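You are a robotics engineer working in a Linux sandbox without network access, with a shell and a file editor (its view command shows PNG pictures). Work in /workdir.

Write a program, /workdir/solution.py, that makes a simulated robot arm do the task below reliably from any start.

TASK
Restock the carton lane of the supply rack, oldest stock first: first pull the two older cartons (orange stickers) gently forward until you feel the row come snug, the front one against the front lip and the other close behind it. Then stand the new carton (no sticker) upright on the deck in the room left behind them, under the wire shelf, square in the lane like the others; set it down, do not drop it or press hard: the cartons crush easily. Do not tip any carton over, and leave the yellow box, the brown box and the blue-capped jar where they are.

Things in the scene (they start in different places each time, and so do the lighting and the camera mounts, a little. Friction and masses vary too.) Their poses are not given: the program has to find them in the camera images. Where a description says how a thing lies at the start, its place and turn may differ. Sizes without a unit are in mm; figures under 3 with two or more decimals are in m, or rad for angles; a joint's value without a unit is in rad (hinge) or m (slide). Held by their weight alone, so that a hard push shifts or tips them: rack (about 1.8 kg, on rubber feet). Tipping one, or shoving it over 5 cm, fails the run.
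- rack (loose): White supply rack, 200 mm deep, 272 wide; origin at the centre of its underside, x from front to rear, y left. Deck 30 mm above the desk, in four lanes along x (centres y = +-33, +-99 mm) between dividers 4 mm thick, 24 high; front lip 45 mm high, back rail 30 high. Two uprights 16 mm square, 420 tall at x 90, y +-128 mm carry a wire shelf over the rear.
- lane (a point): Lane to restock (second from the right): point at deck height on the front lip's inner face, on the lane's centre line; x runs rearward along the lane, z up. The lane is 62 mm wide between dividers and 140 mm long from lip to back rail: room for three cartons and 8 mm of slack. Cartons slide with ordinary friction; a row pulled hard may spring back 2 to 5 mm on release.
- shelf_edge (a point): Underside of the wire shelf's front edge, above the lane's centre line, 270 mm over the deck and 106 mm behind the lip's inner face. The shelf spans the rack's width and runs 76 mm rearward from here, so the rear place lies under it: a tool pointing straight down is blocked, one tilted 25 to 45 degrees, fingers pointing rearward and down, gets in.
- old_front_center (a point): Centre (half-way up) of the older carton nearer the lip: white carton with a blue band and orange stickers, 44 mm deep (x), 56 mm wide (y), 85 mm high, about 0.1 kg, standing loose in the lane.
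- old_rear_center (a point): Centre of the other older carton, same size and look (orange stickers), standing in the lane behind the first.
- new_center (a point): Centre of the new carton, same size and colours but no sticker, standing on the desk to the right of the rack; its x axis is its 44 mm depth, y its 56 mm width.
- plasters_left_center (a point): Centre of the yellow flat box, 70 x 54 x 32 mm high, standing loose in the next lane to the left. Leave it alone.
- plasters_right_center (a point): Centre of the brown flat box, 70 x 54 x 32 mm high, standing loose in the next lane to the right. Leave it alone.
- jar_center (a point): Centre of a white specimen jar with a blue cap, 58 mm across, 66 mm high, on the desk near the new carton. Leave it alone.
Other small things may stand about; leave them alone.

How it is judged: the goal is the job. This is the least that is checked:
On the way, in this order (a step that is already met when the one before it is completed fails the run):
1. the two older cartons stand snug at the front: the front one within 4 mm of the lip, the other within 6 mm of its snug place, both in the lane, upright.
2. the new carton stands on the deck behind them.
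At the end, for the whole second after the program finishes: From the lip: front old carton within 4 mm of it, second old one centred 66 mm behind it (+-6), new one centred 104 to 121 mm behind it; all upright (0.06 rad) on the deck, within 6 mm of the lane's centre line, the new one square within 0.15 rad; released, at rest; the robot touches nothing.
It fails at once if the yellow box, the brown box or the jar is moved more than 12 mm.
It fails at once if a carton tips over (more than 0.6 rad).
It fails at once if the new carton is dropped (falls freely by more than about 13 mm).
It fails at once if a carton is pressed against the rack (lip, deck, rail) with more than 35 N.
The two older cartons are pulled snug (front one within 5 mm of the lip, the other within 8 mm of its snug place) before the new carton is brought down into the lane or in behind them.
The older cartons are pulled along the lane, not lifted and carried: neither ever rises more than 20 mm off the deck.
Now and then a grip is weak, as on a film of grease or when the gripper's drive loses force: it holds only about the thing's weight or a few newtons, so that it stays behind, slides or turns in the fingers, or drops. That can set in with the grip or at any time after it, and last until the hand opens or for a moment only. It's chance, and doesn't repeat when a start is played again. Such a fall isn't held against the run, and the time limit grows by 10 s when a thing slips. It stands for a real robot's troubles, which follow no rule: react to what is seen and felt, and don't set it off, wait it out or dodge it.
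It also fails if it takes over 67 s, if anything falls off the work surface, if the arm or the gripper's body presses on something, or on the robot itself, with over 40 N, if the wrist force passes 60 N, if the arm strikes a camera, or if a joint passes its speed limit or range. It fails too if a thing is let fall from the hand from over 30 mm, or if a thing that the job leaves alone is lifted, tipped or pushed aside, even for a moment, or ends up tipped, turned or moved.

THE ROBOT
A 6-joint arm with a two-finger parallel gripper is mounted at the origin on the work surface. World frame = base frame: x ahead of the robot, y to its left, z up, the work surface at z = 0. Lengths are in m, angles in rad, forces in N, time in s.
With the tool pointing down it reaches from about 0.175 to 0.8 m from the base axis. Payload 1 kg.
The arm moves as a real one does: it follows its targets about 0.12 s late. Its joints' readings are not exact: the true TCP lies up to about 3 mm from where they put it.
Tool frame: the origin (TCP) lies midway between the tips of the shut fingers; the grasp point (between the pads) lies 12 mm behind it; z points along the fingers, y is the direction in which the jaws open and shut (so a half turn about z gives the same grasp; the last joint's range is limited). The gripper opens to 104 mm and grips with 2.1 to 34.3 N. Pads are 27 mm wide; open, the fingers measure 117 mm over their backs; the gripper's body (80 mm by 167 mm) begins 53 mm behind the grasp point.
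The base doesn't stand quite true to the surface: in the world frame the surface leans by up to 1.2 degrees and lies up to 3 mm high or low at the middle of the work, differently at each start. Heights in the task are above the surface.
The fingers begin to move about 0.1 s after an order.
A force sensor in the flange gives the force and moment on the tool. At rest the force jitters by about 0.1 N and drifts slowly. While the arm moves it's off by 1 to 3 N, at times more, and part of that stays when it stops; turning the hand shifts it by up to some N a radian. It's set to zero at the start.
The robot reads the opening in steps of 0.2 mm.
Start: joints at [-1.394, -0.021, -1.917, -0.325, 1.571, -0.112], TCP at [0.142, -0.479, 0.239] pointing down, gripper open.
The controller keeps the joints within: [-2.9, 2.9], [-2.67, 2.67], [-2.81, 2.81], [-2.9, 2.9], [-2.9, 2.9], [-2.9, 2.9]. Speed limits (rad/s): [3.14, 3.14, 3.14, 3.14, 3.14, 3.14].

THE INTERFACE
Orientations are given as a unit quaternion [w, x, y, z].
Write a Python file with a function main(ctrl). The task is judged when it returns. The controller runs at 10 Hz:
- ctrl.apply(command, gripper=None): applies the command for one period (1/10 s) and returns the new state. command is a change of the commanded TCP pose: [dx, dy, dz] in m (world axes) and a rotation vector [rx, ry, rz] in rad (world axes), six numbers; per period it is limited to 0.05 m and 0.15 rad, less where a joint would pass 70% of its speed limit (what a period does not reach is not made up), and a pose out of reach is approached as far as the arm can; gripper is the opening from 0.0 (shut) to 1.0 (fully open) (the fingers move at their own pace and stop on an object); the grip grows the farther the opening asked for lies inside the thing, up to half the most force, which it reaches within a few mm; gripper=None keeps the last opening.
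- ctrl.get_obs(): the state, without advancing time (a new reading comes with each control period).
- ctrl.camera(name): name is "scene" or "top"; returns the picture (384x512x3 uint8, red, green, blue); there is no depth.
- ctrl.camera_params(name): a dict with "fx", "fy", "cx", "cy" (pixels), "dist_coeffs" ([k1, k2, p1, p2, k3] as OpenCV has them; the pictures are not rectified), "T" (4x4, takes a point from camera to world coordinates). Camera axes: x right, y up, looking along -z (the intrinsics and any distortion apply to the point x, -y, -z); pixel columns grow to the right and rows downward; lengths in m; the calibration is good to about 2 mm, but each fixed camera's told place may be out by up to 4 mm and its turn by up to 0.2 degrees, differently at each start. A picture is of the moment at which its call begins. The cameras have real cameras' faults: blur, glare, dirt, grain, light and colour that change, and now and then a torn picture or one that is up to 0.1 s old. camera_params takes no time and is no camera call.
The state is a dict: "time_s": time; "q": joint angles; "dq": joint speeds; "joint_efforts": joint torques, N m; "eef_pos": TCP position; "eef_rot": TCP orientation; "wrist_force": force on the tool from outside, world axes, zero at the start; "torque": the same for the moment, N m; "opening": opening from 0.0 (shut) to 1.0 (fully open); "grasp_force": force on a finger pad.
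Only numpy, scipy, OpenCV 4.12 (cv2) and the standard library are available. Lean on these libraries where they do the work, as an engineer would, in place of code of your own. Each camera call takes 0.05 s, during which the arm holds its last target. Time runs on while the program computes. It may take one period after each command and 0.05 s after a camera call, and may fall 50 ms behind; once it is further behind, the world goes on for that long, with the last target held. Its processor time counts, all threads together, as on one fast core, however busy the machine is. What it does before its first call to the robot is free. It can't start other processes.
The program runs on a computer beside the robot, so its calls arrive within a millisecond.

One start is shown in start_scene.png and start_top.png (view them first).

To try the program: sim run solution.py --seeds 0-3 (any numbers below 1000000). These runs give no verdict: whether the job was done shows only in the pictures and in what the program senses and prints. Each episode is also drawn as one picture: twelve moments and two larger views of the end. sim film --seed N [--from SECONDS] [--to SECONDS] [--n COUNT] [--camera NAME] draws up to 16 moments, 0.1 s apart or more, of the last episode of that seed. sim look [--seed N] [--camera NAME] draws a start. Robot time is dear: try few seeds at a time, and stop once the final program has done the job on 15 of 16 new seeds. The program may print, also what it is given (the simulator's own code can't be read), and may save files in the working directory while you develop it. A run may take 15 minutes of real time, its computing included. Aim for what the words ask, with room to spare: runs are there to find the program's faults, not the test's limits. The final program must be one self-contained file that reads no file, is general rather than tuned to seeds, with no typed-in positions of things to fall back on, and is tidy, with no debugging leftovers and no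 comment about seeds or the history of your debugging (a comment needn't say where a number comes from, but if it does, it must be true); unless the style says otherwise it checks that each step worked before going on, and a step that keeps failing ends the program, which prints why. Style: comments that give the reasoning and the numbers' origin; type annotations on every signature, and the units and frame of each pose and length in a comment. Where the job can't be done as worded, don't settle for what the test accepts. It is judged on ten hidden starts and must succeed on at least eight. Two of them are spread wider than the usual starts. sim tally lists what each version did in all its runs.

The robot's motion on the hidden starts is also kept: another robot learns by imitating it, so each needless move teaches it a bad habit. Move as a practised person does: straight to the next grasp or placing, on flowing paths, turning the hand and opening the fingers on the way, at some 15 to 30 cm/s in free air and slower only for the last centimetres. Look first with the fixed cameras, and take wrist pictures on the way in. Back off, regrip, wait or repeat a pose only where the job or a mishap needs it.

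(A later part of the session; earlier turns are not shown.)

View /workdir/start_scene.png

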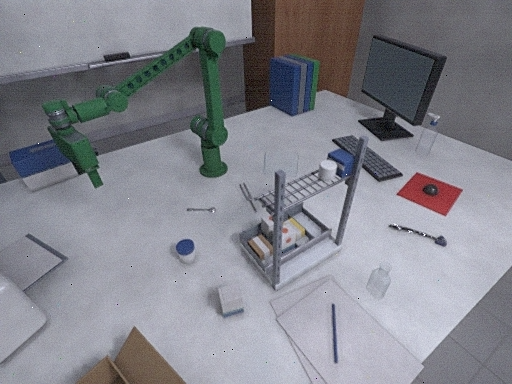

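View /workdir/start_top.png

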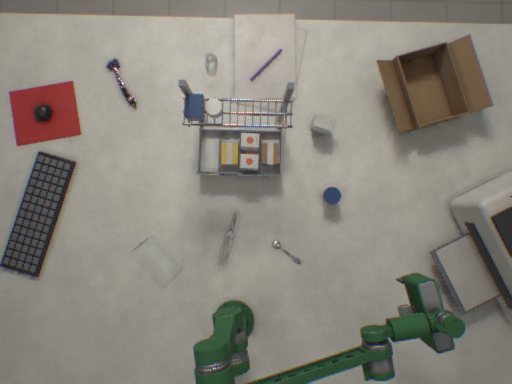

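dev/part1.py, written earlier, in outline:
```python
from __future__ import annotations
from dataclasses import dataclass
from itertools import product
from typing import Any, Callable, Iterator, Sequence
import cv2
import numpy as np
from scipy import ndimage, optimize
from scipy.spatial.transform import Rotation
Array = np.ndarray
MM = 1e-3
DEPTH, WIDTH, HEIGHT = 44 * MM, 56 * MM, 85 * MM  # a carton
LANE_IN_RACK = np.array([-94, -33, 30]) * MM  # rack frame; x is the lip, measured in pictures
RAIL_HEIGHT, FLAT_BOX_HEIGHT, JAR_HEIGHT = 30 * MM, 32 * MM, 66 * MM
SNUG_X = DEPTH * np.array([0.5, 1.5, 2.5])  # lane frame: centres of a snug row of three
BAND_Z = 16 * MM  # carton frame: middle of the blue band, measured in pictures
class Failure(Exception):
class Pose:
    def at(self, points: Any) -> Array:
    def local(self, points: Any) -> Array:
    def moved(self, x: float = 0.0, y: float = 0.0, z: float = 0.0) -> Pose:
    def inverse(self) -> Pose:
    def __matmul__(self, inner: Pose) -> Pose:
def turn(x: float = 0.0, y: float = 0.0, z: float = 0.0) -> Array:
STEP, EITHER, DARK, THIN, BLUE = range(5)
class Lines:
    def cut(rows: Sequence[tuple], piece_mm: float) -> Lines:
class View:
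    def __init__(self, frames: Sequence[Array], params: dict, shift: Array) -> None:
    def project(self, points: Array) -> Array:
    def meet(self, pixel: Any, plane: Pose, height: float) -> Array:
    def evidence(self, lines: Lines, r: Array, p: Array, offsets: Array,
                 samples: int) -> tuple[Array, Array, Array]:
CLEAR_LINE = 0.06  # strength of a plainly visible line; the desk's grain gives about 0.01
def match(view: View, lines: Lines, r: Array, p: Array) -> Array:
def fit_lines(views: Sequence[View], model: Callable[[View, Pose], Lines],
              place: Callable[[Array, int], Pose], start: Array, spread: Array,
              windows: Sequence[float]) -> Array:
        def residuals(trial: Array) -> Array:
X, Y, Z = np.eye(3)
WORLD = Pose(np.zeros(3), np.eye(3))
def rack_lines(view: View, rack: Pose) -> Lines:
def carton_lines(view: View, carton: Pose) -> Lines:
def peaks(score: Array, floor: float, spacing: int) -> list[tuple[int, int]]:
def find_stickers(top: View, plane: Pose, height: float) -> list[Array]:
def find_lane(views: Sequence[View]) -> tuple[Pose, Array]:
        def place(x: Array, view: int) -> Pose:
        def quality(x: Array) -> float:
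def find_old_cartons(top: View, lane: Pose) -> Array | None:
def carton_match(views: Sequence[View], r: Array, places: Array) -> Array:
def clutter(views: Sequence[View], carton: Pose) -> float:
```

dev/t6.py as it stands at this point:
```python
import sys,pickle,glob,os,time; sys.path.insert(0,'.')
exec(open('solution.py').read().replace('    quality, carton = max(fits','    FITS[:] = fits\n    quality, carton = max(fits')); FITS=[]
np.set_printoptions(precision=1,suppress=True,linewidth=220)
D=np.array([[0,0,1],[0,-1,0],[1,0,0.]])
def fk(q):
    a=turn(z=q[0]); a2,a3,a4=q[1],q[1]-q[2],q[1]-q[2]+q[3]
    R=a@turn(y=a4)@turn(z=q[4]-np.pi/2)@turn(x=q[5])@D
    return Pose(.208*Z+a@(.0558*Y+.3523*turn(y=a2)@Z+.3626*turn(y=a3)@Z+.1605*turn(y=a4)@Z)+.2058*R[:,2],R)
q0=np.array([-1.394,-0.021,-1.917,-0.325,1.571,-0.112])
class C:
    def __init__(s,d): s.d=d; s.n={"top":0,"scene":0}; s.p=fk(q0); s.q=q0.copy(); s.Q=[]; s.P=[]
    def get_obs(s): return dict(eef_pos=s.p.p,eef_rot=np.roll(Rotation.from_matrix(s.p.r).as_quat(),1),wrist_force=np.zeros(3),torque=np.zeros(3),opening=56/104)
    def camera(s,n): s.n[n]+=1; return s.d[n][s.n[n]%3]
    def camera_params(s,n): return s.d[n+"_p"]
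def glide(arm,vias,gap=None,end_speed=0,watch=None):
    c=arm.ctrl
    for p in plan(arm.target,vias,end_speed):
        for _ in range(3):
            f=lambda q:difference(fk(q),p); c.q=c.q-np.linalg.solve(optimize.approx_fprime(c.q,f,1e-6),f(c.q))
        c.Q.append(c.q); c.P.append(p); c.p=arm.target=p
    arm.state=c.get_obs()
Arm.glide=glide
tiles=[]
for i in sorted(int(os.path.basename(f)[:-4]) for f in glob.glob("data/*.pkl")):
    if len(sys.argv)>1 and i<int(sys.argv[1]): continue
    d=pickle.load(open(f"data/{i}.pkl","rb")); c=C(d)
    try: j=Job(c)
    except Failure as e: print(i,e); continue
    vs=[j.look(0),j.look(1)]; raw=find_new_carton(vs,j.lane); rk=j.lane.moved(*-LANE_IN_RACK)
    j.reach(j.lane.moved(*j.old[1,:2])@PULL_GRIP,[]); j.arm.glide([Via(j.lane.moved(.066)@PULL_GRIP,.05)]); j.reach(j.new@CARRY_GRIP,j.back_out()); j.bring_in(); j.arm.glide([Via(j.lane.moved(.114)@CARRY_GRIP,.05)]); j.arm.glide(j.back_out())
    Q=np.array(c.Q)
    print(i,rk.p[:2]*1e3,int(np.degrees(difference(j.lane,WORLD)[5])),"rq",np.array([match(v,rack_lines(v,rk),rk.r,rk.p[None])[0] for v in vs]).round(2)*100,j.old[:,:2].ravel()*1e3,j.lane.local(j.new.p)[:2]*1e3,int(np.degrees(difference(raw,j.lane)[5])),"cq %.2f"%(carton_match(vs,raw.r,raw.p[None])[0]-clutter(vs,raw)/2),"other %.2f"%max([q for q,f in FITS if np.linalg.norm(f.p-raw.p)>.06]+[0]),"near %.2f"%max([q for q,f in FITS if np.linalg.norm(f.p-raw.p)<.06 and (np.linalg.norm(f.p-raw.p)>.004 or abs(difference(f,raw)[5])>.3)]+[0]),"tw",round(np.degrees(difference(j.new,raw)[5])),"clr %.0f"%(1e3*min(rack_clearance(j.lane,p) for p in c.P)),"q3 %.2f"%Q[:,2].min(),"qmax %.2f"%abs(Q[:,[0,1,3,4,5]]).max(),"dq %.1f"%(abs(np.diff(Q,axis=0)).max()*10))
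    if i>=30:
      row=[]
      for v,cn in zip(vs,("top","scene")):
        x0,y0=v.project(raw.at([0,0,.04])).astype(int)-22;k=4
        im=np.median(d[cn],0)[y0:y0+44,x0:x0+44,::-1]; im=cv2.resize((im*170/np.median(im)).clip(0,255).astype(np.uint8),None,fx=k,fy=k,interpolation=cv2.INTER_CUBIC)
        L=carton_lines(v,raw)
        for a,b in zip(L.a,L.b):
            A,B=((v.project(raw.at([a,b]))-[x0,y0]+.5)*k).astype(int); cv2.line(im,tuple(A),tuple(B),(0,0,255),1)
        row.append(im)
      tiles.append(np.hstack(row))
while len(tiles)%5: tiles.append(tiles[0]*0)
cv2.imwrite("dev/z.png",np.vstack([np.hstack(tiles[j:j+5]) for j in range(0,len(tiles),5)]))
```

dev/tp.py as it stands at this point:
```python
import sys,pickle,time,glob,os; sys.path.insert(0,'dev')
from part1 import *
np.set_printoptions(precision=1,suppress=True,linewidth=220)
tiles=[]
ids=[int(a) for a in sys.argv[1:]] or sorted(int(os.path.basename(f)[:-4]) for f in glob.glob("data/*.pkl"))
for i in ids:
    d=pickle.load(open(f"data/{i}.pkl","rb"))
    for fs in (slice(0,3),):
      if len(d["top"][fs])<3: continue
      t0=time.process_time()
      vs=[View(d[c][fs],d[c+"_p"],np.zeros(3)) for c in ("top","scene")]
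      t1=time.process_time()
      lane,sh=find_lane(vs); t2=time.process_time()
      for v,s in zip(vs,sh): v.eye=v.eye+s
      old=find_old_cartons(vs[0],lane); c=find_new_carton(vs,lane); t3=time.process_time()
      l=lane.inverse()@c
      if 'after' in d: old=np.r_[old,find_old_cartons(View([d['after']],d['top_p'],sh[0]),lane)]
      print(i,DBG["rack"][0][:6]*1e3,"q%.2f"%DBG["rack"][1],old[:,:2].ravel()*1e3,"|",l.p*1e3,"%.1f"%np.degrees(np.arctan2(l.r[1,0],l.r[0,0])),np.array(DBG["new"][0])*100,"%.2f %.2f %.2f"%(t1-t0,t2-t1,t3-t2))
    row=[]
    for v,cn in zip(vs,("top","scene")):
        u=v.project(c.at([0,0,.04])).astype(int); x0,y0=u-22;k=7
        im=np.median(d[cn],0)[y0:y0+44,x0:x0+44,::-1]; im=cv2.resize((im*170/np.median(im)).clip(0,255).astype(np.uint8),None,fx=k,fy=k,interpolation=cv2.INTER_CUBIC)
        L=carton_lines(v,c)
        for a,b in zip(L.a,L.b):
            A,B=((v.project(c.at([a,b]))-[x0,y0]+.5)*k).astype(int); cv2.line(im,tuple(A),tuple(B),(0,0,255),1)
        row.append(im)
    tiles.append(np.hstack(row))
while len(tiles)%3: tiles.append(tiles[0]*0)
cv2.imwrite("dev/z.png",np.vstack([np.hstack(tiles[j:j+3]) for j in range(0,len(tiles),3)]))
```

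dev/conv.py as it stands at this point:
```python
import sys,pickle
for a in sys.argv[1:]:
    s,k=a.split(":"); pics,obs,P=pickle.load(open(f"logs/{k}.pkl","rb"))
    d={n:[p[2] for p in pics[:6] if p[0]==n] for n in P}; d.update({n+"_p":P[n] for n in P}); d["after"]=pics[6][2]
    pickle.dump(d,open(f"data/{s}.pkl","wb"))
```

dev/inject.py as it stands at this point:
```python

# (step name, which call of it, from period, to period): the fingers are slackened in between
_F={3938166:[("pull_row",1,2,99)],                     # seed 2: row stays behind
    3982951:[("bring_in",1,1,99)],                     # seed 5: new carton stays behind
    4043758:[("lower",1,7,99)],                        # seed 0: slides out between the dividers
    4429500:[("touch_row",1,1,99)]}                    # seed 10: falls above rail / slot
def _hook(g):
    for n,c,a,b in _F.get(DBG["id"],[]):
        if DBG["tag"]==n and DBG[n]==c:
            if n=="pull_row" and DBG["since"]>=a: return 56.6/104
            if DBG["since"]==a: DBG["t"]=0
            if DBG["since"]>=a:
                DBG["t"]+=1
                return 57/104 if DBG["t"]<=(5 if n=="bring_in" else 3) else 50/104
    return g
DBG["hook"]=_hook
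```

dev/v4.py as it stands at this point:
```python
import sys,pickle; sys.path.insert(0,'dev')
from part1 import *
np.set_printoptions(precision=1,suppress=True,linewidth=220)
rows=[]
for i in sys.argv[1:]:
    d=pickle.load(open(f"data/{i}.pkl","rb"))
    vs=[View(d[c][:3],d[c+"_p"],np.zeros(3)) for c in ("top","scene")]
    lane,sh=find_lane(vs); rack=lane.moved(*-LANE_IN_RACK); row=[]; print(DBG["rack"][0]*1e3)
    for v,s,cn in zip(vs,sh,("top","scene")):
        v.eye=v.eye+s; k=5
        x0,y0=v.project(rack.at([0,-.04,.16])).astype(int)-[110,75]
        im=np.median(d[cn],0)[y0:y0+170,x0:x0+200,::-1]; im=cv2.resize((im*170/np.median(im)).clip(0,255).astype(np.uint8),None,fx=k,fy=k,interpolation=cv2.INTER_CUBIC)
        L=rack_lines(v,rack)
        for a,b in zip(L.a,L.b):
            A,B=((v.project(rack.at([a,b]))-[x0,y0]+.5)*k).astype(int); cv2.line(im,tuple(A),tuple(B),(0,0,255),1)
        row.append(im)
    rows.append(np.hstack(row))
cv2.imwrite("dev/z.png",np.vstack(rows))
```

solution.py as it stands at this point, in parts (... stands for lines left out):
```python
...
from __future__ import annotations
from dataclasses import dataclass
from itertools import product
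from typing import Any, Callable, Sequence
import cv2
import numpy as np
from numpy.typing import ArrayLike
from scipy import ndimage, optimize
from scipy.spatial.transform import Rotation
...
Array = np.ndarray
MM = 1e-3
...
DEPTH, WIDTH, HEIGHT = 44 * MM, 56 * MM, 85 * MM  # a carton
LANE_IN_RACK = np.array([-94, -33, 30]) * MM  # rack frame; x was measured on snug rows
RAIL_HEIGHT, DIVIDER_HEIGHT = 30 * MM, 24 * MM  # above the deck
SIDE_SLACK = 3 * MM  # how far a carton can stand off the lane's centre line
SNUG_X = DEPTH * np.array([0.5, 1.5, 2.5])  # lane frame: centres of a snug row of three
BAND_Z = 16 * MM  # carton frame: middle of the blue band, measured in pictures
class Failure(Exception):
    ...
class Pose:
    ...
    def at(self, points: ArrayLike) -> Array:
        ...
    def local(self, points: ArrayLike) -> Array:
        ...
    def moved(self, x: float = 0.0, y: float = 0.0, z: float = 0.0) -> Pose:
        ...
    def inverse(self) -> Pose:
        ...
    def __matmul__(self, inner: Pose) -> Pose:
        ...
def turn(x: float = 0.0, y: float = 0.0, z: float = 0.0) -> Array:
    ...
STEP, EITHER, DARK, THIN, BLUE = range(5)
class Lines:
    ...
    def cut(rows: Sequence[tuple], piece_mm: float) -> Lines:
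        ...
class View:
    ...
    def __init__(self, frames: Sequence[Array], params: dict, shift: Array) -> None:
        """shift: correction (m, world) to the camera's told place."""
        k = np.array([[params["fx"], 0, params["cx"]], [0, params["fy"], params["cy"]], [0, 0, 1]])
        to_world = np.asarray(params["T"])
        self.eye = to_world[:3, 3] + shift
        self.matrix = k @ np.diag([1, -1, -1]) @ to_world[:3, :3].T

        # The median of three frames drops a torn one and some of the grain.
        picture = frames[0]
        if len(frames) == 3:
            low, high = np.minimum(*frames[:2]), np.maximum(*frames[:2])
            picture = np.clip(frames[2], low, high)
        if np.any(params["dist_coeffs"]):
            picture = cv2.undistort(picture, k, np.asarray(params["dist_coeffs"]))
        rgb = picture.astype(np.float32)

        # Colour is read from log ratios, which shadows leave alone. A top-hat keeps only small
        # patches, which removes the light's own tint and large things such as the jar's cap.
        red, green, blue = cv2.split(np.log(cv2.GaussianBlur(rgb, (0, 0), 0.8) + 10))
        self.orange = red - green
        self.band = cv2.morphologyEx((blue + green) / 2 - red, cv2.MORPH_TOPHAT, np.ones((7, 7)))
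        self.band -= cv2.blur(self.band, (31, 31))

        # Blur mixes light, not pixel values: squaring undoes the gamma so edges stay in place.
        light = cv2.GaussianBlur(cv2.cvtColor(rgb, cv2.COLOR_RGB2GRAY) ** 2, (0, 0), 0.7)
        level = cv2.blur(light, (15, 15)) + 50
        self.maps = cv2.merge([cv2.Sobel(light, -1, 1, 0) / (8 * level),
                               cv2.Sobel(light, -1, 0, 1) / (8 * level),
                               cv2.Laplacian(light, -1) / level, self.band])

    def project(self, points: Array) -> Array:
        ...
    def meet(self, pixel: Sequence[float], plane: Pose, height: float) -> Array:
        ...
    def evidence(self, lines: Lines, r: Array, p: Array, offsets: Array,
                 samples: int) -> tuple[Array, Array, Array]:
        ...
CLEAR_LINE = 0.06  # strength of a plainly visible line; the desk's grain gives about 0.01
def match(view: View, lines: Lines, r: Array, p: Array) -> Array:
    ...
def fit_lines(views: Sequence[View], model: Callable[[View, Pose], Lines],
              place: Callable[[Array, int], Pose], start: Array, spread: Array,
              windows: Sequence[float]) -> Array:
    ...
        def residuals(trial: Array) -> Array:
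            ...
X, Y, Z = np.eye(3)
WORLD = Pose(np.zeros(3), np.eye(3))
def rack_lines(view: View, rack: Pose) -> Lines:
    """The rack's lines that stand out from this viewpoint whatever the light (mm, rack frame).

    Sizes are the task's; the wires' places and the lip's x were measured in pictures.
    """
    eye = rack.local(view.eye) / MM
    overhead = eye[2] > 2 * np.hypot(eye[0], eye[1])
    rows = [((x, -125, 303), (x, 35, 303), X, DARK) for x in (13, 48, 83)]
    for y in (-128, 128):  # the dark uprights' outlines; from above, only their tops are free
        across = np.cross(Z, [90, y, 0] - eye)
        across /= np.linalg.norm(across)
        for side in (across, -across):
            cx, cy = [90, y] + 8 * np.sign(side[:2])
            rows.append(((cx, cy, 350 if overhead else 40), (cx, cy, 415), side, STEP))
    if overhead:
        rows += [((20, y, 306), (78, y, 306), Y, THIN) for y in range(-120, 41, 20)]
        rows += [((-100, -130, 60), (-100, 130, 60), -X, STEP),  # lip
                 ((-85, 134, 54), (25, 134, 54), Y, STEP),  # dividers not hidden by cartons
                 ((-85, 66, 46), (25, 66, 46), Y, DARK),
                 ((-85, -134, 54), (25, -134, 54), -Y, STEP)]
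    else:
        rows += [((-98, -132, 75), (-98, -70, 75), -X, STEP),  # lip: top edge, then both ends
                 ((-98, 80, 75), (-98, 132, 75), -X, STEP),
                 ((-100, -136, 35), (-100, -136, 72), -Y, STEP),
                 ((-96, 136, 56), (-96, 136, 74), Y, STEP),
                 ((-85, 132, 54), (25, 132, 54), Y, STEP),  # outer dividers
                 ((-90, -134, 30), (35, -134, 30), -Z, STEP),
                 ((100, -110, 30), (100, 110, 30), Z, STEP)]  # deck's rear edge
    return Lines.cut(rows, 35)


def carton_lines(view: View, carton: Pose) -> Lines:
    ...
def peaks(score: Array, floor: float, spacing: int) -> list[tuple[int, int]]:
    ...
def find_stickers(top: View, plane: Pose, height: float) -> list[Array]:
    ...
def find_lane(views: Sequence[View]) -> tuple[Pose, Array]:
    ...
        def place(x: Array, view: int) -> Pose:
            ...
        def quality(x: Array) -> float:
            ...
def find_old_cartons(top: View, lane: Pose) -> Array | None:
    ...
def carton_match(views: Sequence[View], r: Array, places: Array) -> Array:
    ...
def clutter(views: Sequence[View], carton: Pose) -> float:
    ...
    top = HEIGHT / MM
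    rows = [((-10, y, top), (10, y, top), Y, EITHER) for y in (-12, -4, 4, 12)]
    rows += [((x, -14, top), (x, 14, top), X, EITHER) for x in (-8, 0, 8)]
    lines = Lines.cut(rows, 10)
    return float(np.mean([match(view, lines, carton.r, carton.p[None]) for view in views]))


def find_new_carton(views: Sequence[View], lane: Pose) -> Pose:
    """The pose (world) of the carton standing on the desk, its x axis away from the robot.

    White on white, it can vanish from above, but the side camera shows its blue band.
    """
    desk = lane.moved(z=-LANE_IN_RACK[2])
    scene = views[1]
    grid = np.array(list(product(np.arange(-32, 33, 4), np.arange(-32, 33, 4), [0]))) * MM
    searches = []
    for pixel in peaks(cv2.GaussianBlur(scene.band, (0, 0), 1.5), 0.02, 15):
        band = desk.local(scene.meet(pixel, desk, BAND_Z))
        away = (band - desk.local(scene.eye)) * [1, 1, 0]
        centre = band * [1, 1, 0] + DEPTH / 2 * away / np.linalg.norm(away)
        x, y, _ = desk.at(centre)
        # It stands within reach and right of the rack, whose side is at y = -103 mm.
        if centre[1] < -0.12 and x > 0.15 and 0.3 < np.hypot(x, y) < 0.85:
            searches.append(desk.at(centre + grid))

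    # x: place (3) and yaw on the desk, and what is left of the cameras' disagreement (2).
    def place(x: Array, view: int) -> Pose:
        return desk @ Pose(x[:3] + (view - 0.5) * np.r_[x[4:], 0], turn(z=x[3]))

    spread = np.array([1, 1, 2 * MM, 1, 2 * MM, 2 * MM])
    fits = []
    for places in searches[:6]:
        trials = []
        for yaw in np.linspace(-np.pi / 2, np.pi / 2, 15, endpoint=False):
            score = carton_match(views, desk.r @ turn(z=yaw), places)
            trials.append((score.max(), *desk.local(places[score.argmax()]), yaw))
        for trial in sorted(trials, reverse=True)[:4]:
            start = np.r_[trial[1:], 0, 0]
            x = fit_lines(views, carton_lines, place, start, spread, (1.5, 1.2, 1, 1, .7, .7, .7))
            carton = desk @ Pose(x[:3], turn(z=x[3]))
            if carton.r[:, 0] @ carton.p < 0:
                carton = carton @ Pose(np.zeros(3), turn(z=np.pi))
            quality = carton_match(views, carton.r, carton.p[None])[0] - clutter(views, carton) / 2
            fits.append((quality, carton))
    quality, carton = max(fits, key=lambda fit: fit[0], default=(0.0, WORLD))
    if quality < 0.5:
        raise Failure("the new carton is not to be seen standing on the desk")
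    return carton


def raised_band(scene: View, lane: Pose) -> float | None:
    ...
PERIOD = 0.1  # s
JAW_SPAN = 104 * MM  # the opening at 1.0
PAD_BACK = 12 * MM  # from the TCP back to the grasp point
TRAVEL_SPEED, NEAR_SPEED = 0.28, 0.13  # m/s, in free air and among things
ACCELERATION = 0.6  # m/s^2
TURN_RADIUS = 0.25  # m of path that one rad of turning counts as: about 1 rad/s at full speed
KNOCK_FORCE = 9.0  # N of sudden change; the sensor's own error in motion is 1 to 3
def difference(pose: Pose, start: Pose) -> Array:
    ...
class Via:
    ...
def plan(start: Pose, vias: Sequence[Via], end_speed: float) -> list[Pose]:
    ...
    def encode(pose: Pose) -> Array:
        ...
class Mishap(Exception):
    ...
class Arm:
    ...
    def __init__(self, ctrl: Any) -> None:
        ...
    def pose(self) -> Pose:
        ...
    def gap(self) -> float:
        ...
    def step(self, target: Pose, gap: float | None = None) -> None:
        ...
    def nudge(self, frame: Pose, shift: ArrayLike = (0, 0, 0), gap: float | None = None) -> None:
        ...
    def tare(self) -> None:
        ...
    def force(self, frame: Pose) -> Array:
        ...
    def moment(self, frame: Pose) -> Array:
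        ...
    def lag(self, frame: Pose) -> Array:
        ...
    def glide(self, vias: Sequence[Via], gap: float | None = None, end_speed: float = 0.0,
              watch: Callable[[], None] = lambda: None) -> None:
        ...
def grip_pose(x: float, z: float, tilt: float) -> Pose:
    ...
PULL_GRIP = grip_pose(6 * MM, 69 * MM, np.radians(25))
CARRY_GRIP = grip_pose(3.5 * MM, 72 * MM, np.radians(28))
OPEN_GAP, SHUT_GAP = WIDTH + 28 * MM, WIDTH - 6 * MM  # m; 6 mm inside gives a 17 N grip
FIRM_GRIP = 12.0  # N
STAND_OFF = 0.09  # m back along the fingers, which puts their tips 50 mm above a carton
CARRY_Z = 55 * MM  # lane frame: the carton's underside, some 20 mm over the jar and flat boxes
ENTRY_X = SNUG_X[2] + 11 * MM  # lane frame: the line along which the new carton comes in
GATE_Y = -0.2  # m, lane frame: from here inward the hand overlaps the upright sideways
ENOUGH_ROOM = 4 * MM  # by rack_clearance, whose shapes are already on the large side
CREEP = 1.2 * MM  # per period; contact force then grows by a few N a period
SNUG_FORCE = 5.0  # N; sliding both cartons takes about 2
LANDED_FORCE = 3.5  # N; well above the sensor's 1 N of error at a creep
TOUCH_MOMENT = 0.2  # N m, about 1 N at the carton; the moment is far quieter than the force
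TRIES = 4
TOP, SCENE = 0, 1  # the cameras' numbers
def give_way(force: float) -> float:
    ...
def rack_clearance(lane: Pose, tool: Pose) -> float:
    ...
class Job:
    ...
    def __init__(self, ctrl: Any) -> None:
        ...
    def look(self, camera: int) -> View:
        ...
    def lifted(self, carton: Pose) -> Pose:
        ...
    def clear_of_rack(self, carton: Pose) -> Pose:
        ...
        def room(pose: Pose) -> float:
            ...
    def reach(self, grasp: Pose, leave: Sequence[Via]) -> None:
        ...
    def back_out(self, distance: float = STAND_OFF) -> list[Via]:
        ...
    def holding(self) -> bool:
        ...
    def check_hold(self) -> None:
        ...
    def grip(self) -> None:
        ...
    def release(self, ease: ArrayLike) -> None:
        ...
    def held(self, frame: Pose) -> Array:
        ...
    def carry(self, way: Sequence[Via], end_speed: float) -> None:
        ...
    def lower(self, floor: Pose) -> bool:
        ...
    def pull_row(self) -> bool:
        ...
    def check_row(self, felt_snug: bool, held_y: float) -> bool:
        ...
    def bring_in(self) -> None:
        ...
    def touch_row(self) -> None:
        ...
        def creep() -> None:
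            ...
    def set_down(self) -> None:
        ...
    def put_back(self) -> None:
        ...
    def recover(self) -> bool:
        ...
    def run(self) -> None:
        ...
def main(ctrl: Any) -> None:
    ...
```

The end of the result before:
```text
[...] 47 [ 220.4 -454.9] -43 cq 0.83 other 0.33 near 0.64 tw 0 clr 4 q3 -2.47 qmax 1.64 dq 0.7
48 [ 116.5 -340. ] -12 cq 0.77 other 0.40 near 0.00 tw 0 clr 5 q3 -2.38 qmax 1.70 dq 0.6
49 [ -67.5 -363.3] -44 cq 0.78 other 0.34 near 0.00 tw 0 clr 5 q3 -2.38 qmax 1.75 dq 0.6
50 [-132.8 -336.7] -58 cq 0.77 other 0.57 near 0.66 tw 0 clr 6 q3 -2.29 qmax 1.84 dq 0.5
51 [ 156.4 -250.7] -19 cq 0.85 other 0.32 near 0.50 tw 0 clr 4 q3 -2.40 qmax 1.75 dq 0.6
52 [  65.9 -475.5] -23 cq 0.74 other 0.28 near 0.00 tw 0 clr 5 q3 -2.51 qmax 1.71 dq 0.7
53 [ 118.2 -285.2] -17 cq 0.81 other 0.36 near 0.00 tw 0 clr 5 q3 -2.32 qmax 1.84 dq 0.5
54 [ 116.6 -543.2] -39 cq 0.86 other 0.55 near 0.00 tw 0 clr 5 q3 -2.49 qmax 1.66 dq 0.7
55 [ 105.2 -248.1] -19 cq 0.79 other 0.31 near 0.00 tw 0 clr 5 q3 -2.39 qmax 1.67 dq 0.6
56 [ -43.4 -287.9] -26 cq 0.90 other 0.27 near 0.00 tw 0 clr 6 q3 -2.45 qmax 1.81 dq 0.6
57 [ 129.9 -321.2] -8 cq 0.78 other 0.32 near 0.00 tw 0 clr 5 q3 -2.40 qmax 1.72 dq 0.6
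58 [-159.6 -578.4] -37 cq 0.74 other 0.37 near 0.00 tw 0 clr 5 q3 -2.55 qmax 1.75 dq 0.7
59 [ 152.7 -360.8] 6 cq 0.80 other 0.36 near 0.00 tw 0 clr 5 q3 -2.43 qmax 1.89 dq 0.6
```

```bash
cd /workdir; python3 - <<'E'
s=open('solution.py').read()
def rep(a,b):
    global s
    assert s.count(a)==1,(s.count(a),a); s=s.replace(a,b)
rep('''        self.orange = red - green
''','''        self.orange, self.blue = red - green, blue - red
''')
rep('''def find_new_carton(''','''def blue_topped(top: View, carton: Pose) -> bool:
    """Whether a supposed carton (pose: world) is really the jar, which is much the same size."""
    points = [(x * MM, y * MM, HEIGHT) for x, y in product((-16, 0, 16), repeat=2)]
    pixels = top.project(carton.at(points)).astype(np.float32)[None]
    tint = cv2.remap(top.blue, pixels, None, cv2.INTER_LINEAR) - np.median(top.blue[::8, ::8])
    return bool(tint.max() > 0.25)  # measured: a carton gives under 0.15, the cap over 0.4


def find_new_carton(''')
rep('''            fits.append((quality, carton))
''','''            if not blue_topped(views[0], carton):
                fits.append((quality, carton))
''')
rep("    if quality < 0.5:\n","    if quality < 0.48:  # measured: a carton gives 0.59 or more, other things mostly under 0.4\n")
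open('solution.py','w').write(s)
E
cat > dev/t7.py <<'E'
import pickle,glob,os
exec(open('solution.py').read().replace('    return bool(tint.max()','    T.append((tint.max(),carton.p))\n    return bool(tint.max()').replace('    quality, carton = max(fits','    FITS[:] = fits\n    quality, carton = max(fits')); T=[];FITS=[]
a=[];b=[];o=[]
for f in sorted(glob.glob("data/*.pkl")):
    d=pickle.load(open(f,"rb")); vs=[View(d[c][:3],d[c+"_p"],np.zeros(3)) for c in ("top","scene")]
    lane,sh=find_lane(vs)
    for v,s in zip(vs,sh): v.eye=v.eye+s
    T.clear(); c=find_new_carton(vs,lane)
    a.append(max(t for t,p in T if np.linalg.norm(p-c.p)<.002)); b.append(max(t for t,p in T)); o.append(max([q for q,f in FITS if np.linalg.norm(f.p-c.p)>.06]+[0]))
np.set_printoptions(precision=2,suppress=True,linewidth=200); print(np.sort(a),np.sort(b),np.sort(o),sep="\n")
E
OPENBLAS_NUM_THREADS=1 python3 dev/t7.py
```

```text
[-0.05 -0.04 -0.02 -0.02 -0.02 -0.02 -0.01 -0.01 -0.   -0.   -0.    0.    0.    0.01  0.01  0.01  0.01  0.02  0.02  0.02  0.02  0.02  0.02  0.02  0.02  0.03  0.03  0.03  0.03  0.03  0.03  0.04  0.04
  0.04  0.05  0.05  0.05  0.05  0.05  0.05  0.06  0.06  0.06  0.06  0.06  0.08  0.08  0.09]
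[0.1  0.14 0.15 0.16 0.17 0.19 0.19 0.19 0.23 0.25 0.27 0.3  0.32 0.33 0.41 0.42 0.43 0.45 0.45 0.46 0.46 0.47 0.47 0.48 0.49 0.5  0.5  0.5  0.51 0.52 0.52 0.52 0.54 0.54 0.54 0.55 0.55 0.55 0.57
 0.58 0.59 0.6  0.6  0.6  0.61 0.61 0.63 0.65]
[0.19 0.19 0.22 0.23 0.24 0.25 0.25 0.26 0.27 0.27 0.28 0.28 0.28 0.28 0.28 0.29 0.29 0.3  0.3  0.31 0.31 0.31 0.32 0.32 0.32 0.32 0.32 0.33 0.33 0.34 0.35 0.35 0.35 0.35 0.36 0.36 0.36 0.37 0.38
 0.38 0.39 0.39 0.39 0.4  0.4  0.41 0.42 0.44]
```

```bash
cd /workdir; sed -i 's/a carton gives under 0.15, the cap over 0.4/a carton gives under 0.1, the cap about 0.5/; s/other things mostly under 0.4$/other things up to 0.44/' solution.py
python3 - <<'E'
import pickle
I={s:int(abs(pickle.load(open(f"data/{s}.pkl","rb"))["top_p"]["T"][0][3]*1e7)) for s in (43,47,45)}
t=open('dev/inject.py').read()
a=t.index("_F={"); b=t.index("def _hook")
t=t[:a]+f"_F={{{I[45]}:[('bring_in',1,6,99)]}}\n_Y={{{I[43]}:.005,{I[47]}:-.005}}\n"+t[b:].replace('(5 if n=="bring_in" else 3)','3')
t+='''
_cr=Job.check_row
def _cr2(s,*a):
    r=_cr(s,*a); s.centre_y+=_Y.get(DBG["id"],0); return r
Job.check_row=_cr2
'''
open('dev/inject2.py','w').write(t)
E
cat solution.py dev/wrap.py dev/inject2.py > dev/try2.py; sim run dev/try2.py --seeds 43,45,47 | grep -v -E "printed"
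```

```text
seed 43: ran (25.29 s, 2.34 s of it while the program computed)
  peaks (forces smoothed over 0.04 s; joint_speed as a share of its limit): {'wrist_N': 7.14, 'joint_speed': 0.17}
    id 4143609
    __init__ (array([ 37.6,  -0.6, 101.2,   0.2]), array([ 115.0, -189.7,  -30.5]), -2)
    check_row (True, True, array([21.8, -2.5, 66.0, -0.6]), -1.1)
    Mishap: the carton is not in the fingers.
    Mishap: the carton is not in the fingers.
    Mishap: the carton is not in the fingers.
    Mishap: the carton is not in the fingers.
    Stopped: standing the new carton in the lane had not worked after 4 tries.
seed 45: ran (27.42 s, 1.27 s of it while the program computed)
  peaks (forces smoothed over 0.04 s; joint_speed as a share of its limit): {'wrist_N': 8.43, 'joint_speed': 0.34}
    id 4053620
    __init__ (array([34.2,  0.3, 98.8, -0.3]), array([-232.3, -487.3,  -30.3]), -71)
    check_row (True, True, array([18.2,  0.9, 61.8, -2.7]), 2.2)
    Mishap: the carton is not in the fingers.
    touch_row [104.3   1.2  41.2]
    lower (True, array([108.5,   1.0,  -0.9]), array([-2.2,  0.5,  5.4]), array([-6.6, -2.8, -3.8]), 17.1)
    The lane is restocked.
    WEAK [(12.6, 'bring_in', 0.0), (12.7, 'bring_in', 0.0), (12.8, 'bring_in', 0.0), (12.9, 'bring_in', 0.0)] 4
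seed 47: ran (25.17 s, 0.62 s of it while the program computed)
  peaks (forces smoothed over 0.04 s; joint_speed as a share of its limit): {'wrist_N': 8.14, 'joint_speed': 0.23}
    id 4262120
    __init__ (array([ 47.1,  -1.2, 107.0,  -1.1]), array([ 220.4, -454.9,  -27.7]), -43)
    check_row (True, True, array([24.4,  0.1, 69.0,  0.1]), -3.2)
    touch_row [109.5  -8.5  40.1]
    lower (True, array([114.3,  -8.2,  22.2]), array([-2.6, -0.0,  5.3]), array([-18.7,  -3.0,  -0.9]), 17.1)
    touch_row [108.9  -8.3  37.9]
    lower (True, array([113.4,  -8.0,  22.1]), array([-2.8, -1.0,  7.0]), array([-41.9,  -7.3,  -8.1]), 17.1)
    touch_row [109.1  -5.3  37.5]
    lower (True, array([112.7,  -4.9,  -1.7]), array([-1.8, -0.4,  3.8]), array([-10.3,   0.9,  -0.1]), 17.1)
    The lane is restocked.
seed 43 drawn, picture: /workdir/pics/film_69_43.png
seed 45 drawn, picture: /workdir/pics/film_69_45.png
seed 47 drawn, picture: /workdir/pics/film_69_47.png
3 run
```

```bash
cd /workdir; grep " grip" logs/4143609.txt | sed -n 6,24p; grep -B3 -A4 -E "^ *1[5-9]\.[0-9] +cmd" logs/4262120.txt | head -40; grep pull_row logs/4053620.txt | tail -n 8; sed -i 's/from part1 import \*/exec(open("solution.py").read())/; s/; print(DBG.*//' dev/v4.py; python3 dev/v4.py 45 47
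```

View /workdir/dev/z.png

```text
  9.1 grip      cmd[ 124.1 -190.1   30.9] eef[ 125.7 -188.3   31.1] F[0.8 0.2 0.4] M[0.2 0.1 0.1] gap83.9 g0.0
  9.2 grip      cmd[ 124.1 -190.1   30.9] eef[ 126.3 -187.5   31.0] F[0.7 0.5 0.3] M[-0.6 -0.6 -0.4] gap70.3 g0.4
  9.3 grip      cmd[ 124.1 -190.1   30.9] eef[ 126.1 -188.0   31.0] F[-0.0  0.3  0.1] M[-0.0  0.1  0.2] gap66.4 g0.1
  9.4 grip      cmd[ 124.1 -190.1   30.9] eef[ 125.4 -189.2   31.1] F[-0.6  0.5  0.1] M[ 0.5 -0.5  0.4] gap61.1 g17.0
  9.5 grip      cmd[ 124.1 -190.1   30.9] eef[ 125.4 -189.3   31.0] F[-0.5  0.4  0.1] M[-0.6 -0.4 -0.1] gap61.1 g17.0
  9.6 grip      cmd[ 124.1 -190.1   30.9] eef[ 125.4 -189.3   31.0] F[-0.3  0.5  0.2] M[-0.3 -0.5  0.0] gap61.1 g17.0
  9.7 grip      cmd[ 124.1 -190.1   30.9] eef[ 125.4 -189.3   31.0] F[-0.5  0.5  0.1] M[-0.5 -0.4  0.0] gap61.1 g17.0
  9.8 grip      cmd[ 124.1 -190.1   30.9] eef[ 125.4 -189.3   31.0] F[-0.5  0.3  0.3] M[-0.4 -0.6  0.0] gap61.1 g17.0
 13.1 grip      cmd[ 124.6 -188.5   31.2] eef[ 123.9 -187.8   32.1] F[-1.1  0.2 -0.0] M[0.0 0.3 0.2] gap83.9 g0.0
 13.2 grip      cmd[ 124.6 -188.5   31.2] eef[ 125.1 -187.4   31.5] F[-0.6  0.1  0.1] M[0.1 0.3 0.2] gap70.3 g0.0
 13.3 grip      cmd[ 124.6 -188.5   31.2] eef[ 125.3 -187.6   31.5] F[-0.4 -0.2  0.2] M[-0.3 -0.1 -0.1] gap66.4 g0.1
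 13.4 grip      cmd[ 124.6 -188.5   31.2] eef[ 124.9 -188.5   31.5] F[0.3 0.6 0.9] M[ 0.6 -0.4  0.2] gap61.7 g16.9
 13.5 grip      cmd[ 124.6 -188.5   31.2] eef[ 124.9 -188.5   31.5] F[0.2 0.0 0.8] M[-0.4 -0.2 -0.0] gap61.7 g16.9
 13.6 grip      cmd[ 124.6 -188.5   31.2] eef[ 124.9 -188.5   31.5] F[-0.0  0.2  1.0] M[-0.1 -0.3  0.2] gap61.7 g16.9
 13.7 grip      cmd[ 124.6 -188.5   31.2] eef[ 125.0 -188.5   31.5] F[-0.0  0.1  1.4] M[-0.1 -0.4  0.0] gap61.7 g16.9
 13.8 grip      cmd[ 124.6 -188.5   31.2] eef[ 125.0 -188.5   31.5] F[0.3 0.2 1.4] M[-0.0 -0.2 -0.1] gap61.7 g16.9
 17.1 grip      cmd[ 124.0 -188.0   31.3] eef[ 123.2 -187.4   32.2] F[-0.5 -0.9  0.4] M[-0.0  0.0  0.2] gap83.9 g0.0
 17.2 grip      cmd[ 124.0 -188.0   31.3] eef[ 124.4 -186.9   31.6] F[ 0.1 -0.8  0.8] M[0.1 0.1 0.2] gap70.3 g0.0
 17.3 grip      cmd[ 124.0 -188.0   31.3] eef[ 124.7 -186.9   31.6] F[ 0.4 -0.4 -0.4] M[-0.3 -0.3 -0.2] gap66.4 g0.1
 16.8 lower     cmd[122.2  -8.2  84.2] eef[122.1  -8.0  87.7] F[ 0.3 -0.4  0.4] M[-0.8 -0.1 -0.4] gap56.2 g17.1
 16.9 lower     cmd[122.2  -8.2  81.2] eef[122.3  -8.0  84.8] F[ 0.2 -0.4 -0.1] M[-0.6  0.1 -0.2] gap56.2 g17.1
 17.0 lower     cmd[122.2  -8.2  78.2] eef[123.1  -7.9  83.7] F[-2.6 -0.0  5.3] M[-1.7  0.3 -0.8] gap56.2 g17.1
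 17.1           cmd[122.2  -8.2  83.7] eef[123.5  -7.6  83.6] F[-3.4 -0.9  7.1] M[-4.5  0.3 -1.8] gap56.2 g17.1
 17.3           cmd[122.9  -8.1  85.9] eef[122.9  -8.0  83.8] F[ 0.4 -0.2  1.7] M[-0.5 -3.2 -0.0] gap56.2 g17.1
 17.4           cmd[124.7  -8.1  91.1] eef[122.2  -8.4  83.9] F[-0.3  0.3 -1.2] M[-0.8  0.3 -0.4] gap56.2 g17.1
 17.5           cmd[126.4  -8.1  96.3] eef[123.1  -8.4  87.7] F[-0.8  0.3 -1.8] M[-0.3  0.3 -0.2] gap56.2 g17.1
 17.6           cmd[127.1  -8.1  98.5] eef[125.3  -8.2  93.7] F[-1.3  0.2 -0.2] M[-0.5  0.0 -0.4] gap56.2 g17.1
 17.7 touch_row cmd[125.9  -8.1  98.5] eef[126.3  -8.1  97.0] F[-0.4 -0.1 -0.8] M[-0.7  0.1 -0.6] gap56.2 g17.1
 17.8 touch_row cmd[124.7  -8.1  98.5] eef[126.4  -8.1  98.6] F[-0.9 -0.3 -1.0] M[-0.7  0.2 -0.5] gap56.2 g17.1
 17.9 touch_row cmd[123.5  -8.1  98.5] eef[125.7  -8.4  99.1] F[-0.1 -0.3  0.1] M[-0.2  0.0  0.0] gap56.2 g17.1
 18.0 touch_row cmd[122.3  -8.1  98.5] eef[124.2  -8.5  98.8] F[ 1.1 -0.3 -0.3] M[-0.0  0.1  0.0] gap56.2 g17.1
--
 19.1 lower     cmd[121.0  -8.1  83.5] eef[120.7  -7.8  86.8] F[-0.0  0.1  0.7] M[-0.1  0.1 -0.1] gap56.2 g17.1
 19.2 lower     cmd[121.0  -8.1  80.5] eef[120.8  -7.9  83.9] F[ 0.3 -0.4  1.3] M[-0.2 -0.1 -0.1] gap56.2 g17.1
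 19.3 lower     cmd[121.0  -8.1  77.5] eef[122.0  -7.6  83.6] F[-2.8 -1.0  7.0] M[-4.1  0.7 -1.3] gap56.2 g17.1
 19.4           cmd[121.0  -8.1  83.6] eef[122.8  -7.5  83.6] F[-2.8 -0.8  8.2] M[-3.3  0.4 -1.1] gap56.2 g17.1
 19.7           cmd[121.8  -7.6  85.8] eef[122.0  -7.9  83.9] F[1.3 0.8 2.4] M[-0.2 -3.0  0.5] gap56.2 g17.1
 19.8           cmd[123.7  -6.4  91.1] eef[121.2  -8.1  83.8] F[ 0.6  0.0 -0.4] M[ 0.0 -0.1  0.3] gap56.2 g17.1
 19.9           cmd[125.7  -5.3  96.3] eef[122.4  -7.6  87.6] F[ 1.5  0.6 -0.5] M[0.1 0.3 0.2] gap56.2 g17.1
 20.0           cmd[126.5  -4.8  98.5] eef[124.7  -6.3  93.6] F[ 1.0  0.4 -0.2] M[0.1 0.1 0.2] gap56.2 g17.1
 20.1 touch_row cmd[125.3  -4.8  98.5] eef[125.7  -5.4  97.0] F[ 0.9  0.2 -0.1] M[0.1 0.2 0.2] gap56.2 g17.1
 20.2 touch_row cmd[124.1  -4.8  98.5] eef[125.6  -4.9  98.5] F[0.5 0.2 0.1] M[0.0 0.1 0.1] gap56.2 g17.1
 20.3 touch_row cmd[122.9  -4.8  98.5] eef[124.9  -4.7  99.1] F[ 0.4 -0.4  0.3] M[ 0.0 -0.4  0.1] gap56.2 g17.1
  6.5 pull_row  cmd[80.3  2.7 58.2] eef[83.7 -1.3 58.5] F[2.5 1.2 1.9] M[-0.1 -4.3  0.1] gap55.9 g17.2
  6.6 pull_row  cmd[79.1  2.7 58.2] eef[82.5 -1.3 58.5] F[2.3 0.8 2.0] M[ 0.2 -4.6 -0.0] gap55.9 g17.2
  6.7 pull_row  cmd[77.9  2.7 58.2] eef[81.3 -1.3 58.5] F[2.2 0.7 2.3] M[ 0.1 -4.7  0.1] gap55.9 g17.2
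  6.8 pull_row  cmd[76.7  2.7 58.3] eef[80.1 -1.3 58.5] F[2.2 0.6 2.3] M[ 0.3 -4.7  0.1] gap55.9 g17.2
  6.9 pull_row  cmd[75.5  2.7 58.3] eef[78.9 -1.3 58.5] F[2.0 0.3 1.9] M[-0.1 -4.9  0.2] gap55.9 g17.2
  7.0 pull_row  cmd[74.3  2.7 58.3] eef[77.6 -1.3 58.5] F[2.5 0.1 1.7] M[ 0.0 -4.8 -0.1] gap55.9 g17.2
  7.1 pull_row  cmd[73.1  2.7 58.3] eef[76.4 -1.2 58.5] F[ 2.4 -0.1  2.1] M[-0.6 -4.8 -0.6] gap55.9 g17.2
  7.2 pull_row  cmd[71.9  2.7 58.3] eef[75.8 -0.5 58.9] F[ 9.7  0.2 -1.6] M[  0.1 -15.3   1.4] gap55.9 g17.2
```

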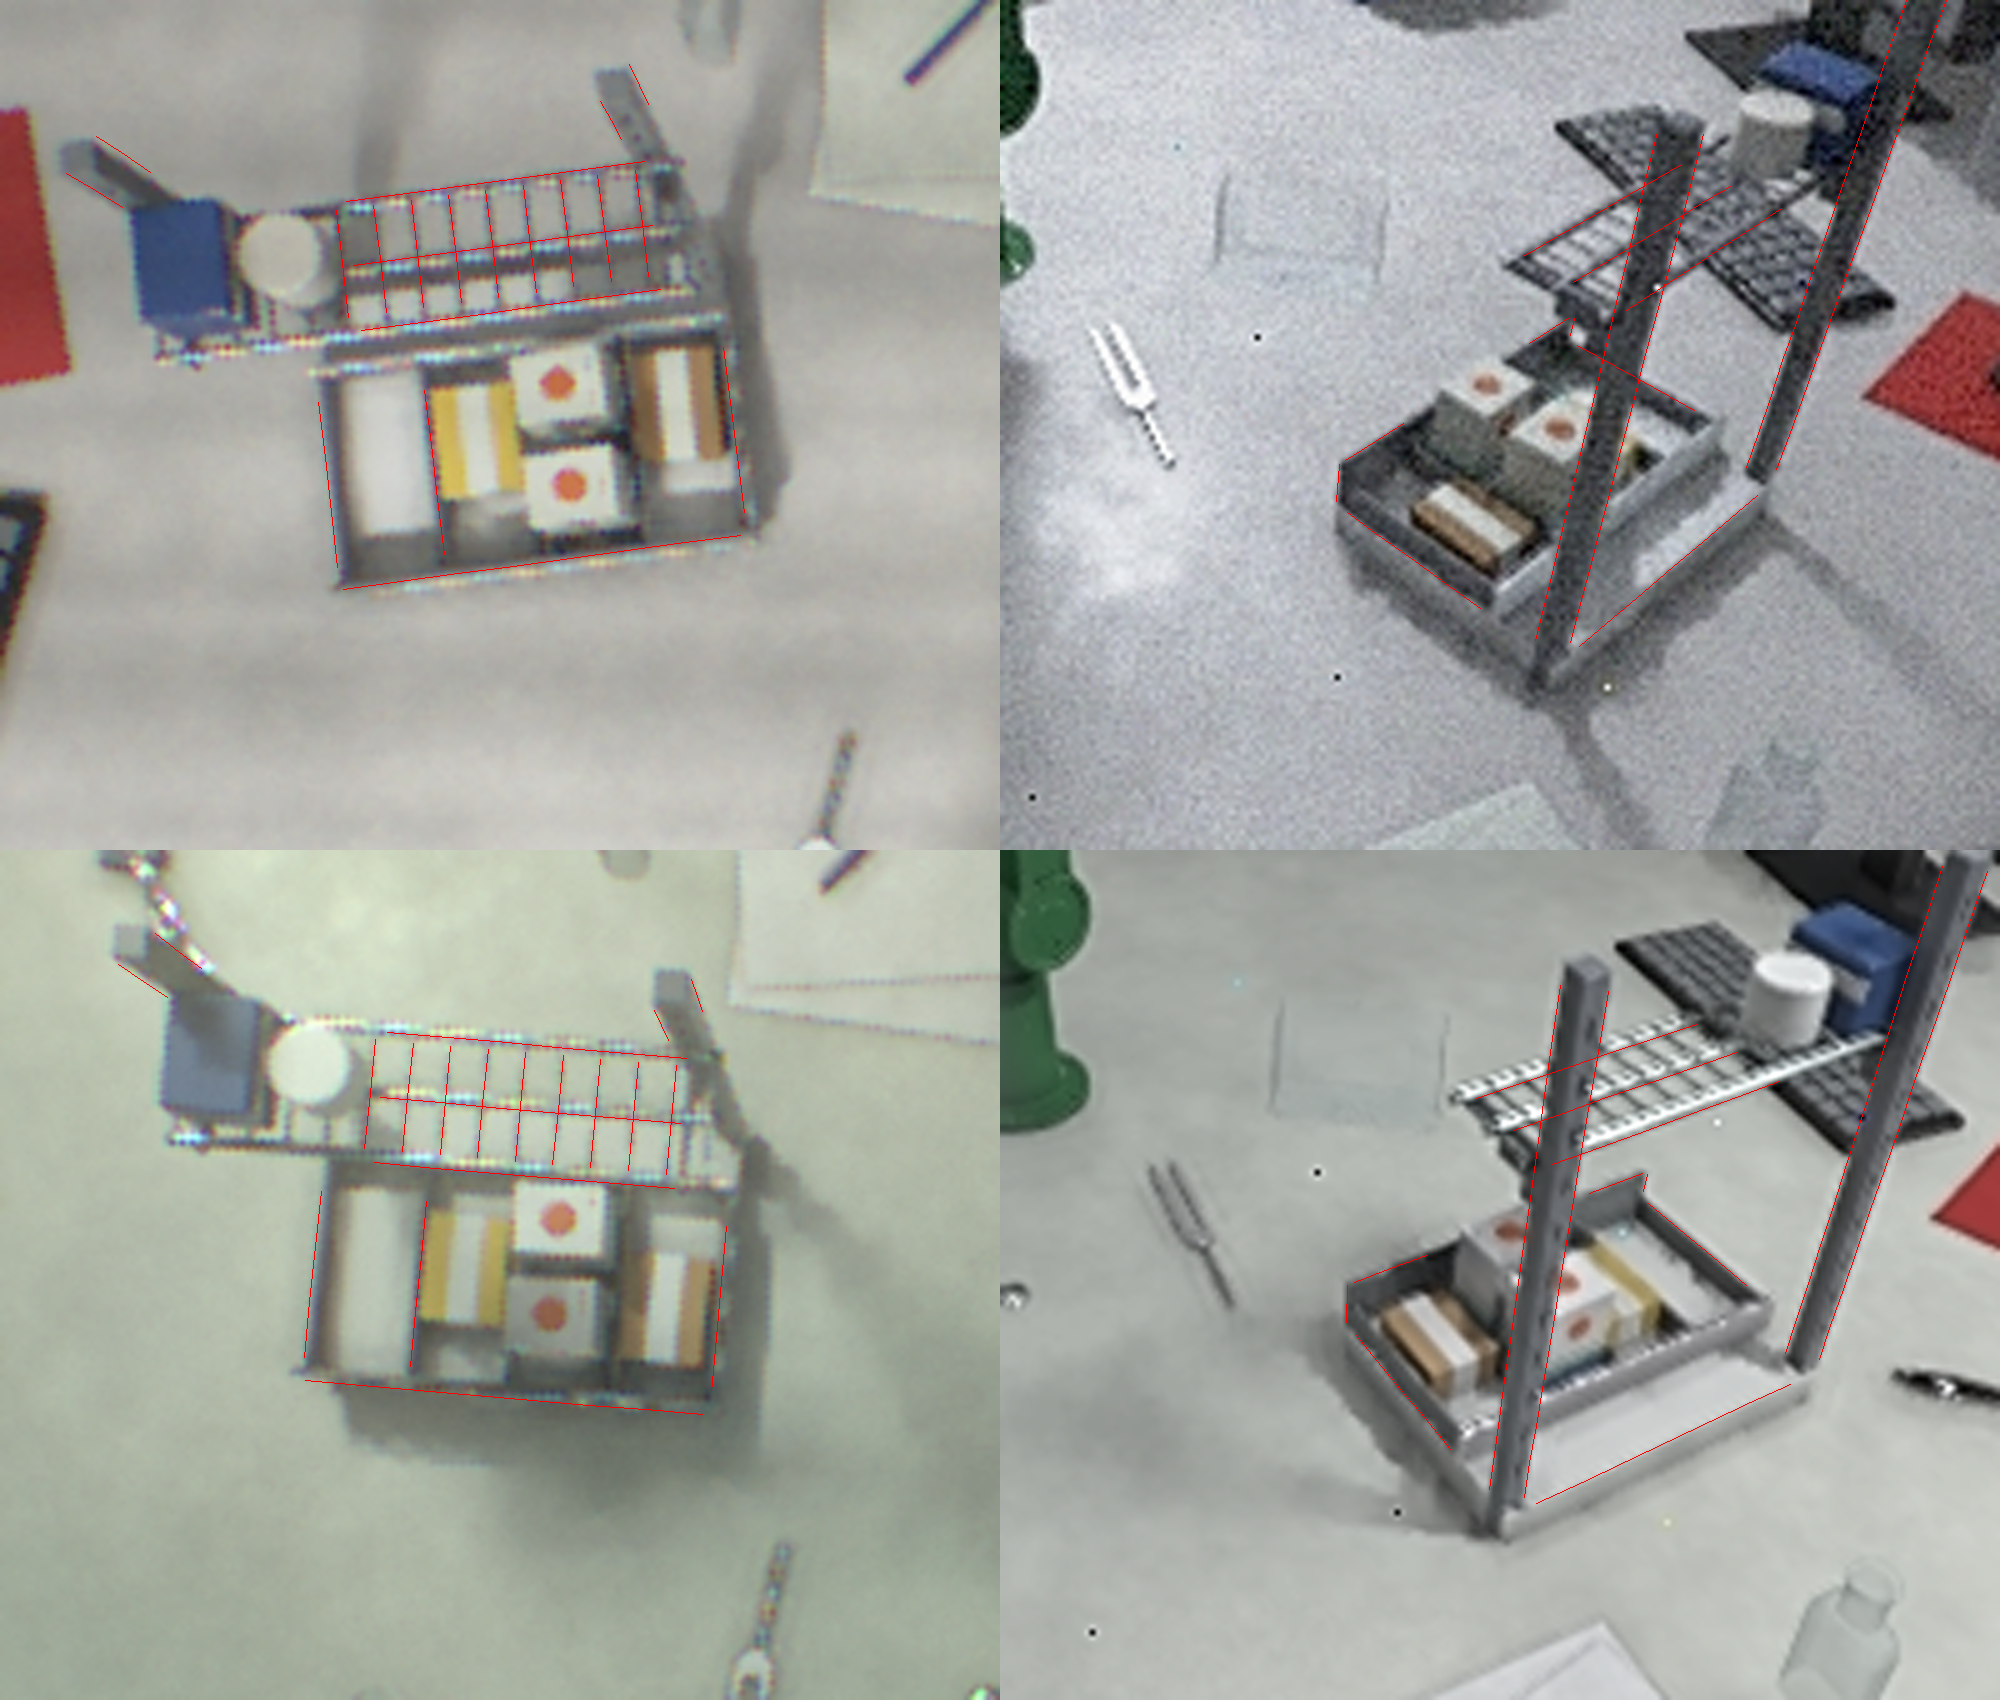

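```bash
cd /workdir; cat > dev/t8.py <<'E'
import pickle,glob,os,sys
src=open('solution.py').read()
V={"base":[],
"thinwires":[("(x, 35, 303), X, DARK)","(x, 35, 303), X, THIN if overhead else DARK)")],
"thin+lip":[("(x, 35, 303), X, DARK)","(x, 35, 303), X, THIN if overhead else DARK)"),("((-100, -130, 60), (-100, 130, 60), -X, STEP)","((-97, -130, 72), (-97, 130, 72), X, THIN)")],
"allthin+lip":[("(x, 35, 303), X, DARK)","(x, 35, 303), X, THIN)"),("((-100, -130, 60), (-100, 130, 60), -X, STEP)","((-97, -130, 72), (-97, 130, 72), X, THIN)")]}
import numpy as np
np.set_printoptions(precision=1,suppress=True,linewidth=220)
for n,rs in V.items():
    s=src
    for a,b in rs: assert a in s; s=s.replace(a,b)
    exec(s); out=[]
    for k in (3850626,3737307,4150936,4041326,4435083,4043971,4013516,3940792,4167062,4043758,3982951,4429500,4143609,4053620,4262120):
        pics,obs,P=pickle.load(open(f"logs/{k}.pkl","rb"))
        vs=[View([p[2] for p in pics[:6] if p[0]==c],P[c],np.zeros(3)) for c in("top","scene")]
        lane,sh=find_lane(vs); o=find_old_cartons(View([pics[6][2]],P["top"],sh[0]),lane)
        out.append((o[:,0].mean()*1e3-44,o[1,1]*1e3))
    o=np.array(out); print(n,"x",o[:,0],"mean %.2f sd %.2f"%(o[:,0].mean(),o[:,0].std()),"\n   y",o[:,1])
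E
OPENBLAS_NUM_THREADS=1 python3 dev/t8.py
```

```text
base x [-0.2 -0.2 -0.3 -0.2 -0.1  0.5 -0.3 -2.1 -1.2  1.8 -0.1 -2.  -0.1 -4.   2.7] mean -0.39 sd 1.50 
   y [-3.2 -3.   2.5 -2.6  1.4 -0.2 -0.5  3.  -3.6 -0.5  0.4 -1.3 -0.6 -2.6  0.1]
thinwires x [-0.1 -0.4 -0.1 -0.3  0.4  0.3  0.3 -2.9 -0.7  1.4 -0.1 -1.8  0.  -1.9  2.4] mean -0.24 sd 1.24 
   y [-3.2 -2.9  2.5 -2.6  1.5 -0.1 -0.4  3.  -3.5 -0.5  0.4 -1.3 -0.6 -2.6  0.1]
thin+lip x [ 0.7  0.8 -1.2  0.5  1.4  2.1  1.  -2.7  0.5  1.4 -0.8 -2.5 -0.9 -1.1  2.2] mean 0.09 sd 1.49 
   y [-3.2 -3.   2.5 -2.7  1.5 -0.2 -0.5  3.  -3.7 -0.5  0.4 -1.3 -0.5 -2.6  0.1]
allthin+lip x [ 0.5  0.9 -0.8  0.6  1.5  2.   1.1 -3.1  0.6  1.3 -0.8 -2.5 -0.9 -1.1  1.3] mean 0.03 sd 1.46 
   y [-2.8 -3.   2.5 -2.7  1.5  0.  -0.5  3.4 -3.7 -0.5  0.5 -1.3 -0.3 -2.6  0.9]
```

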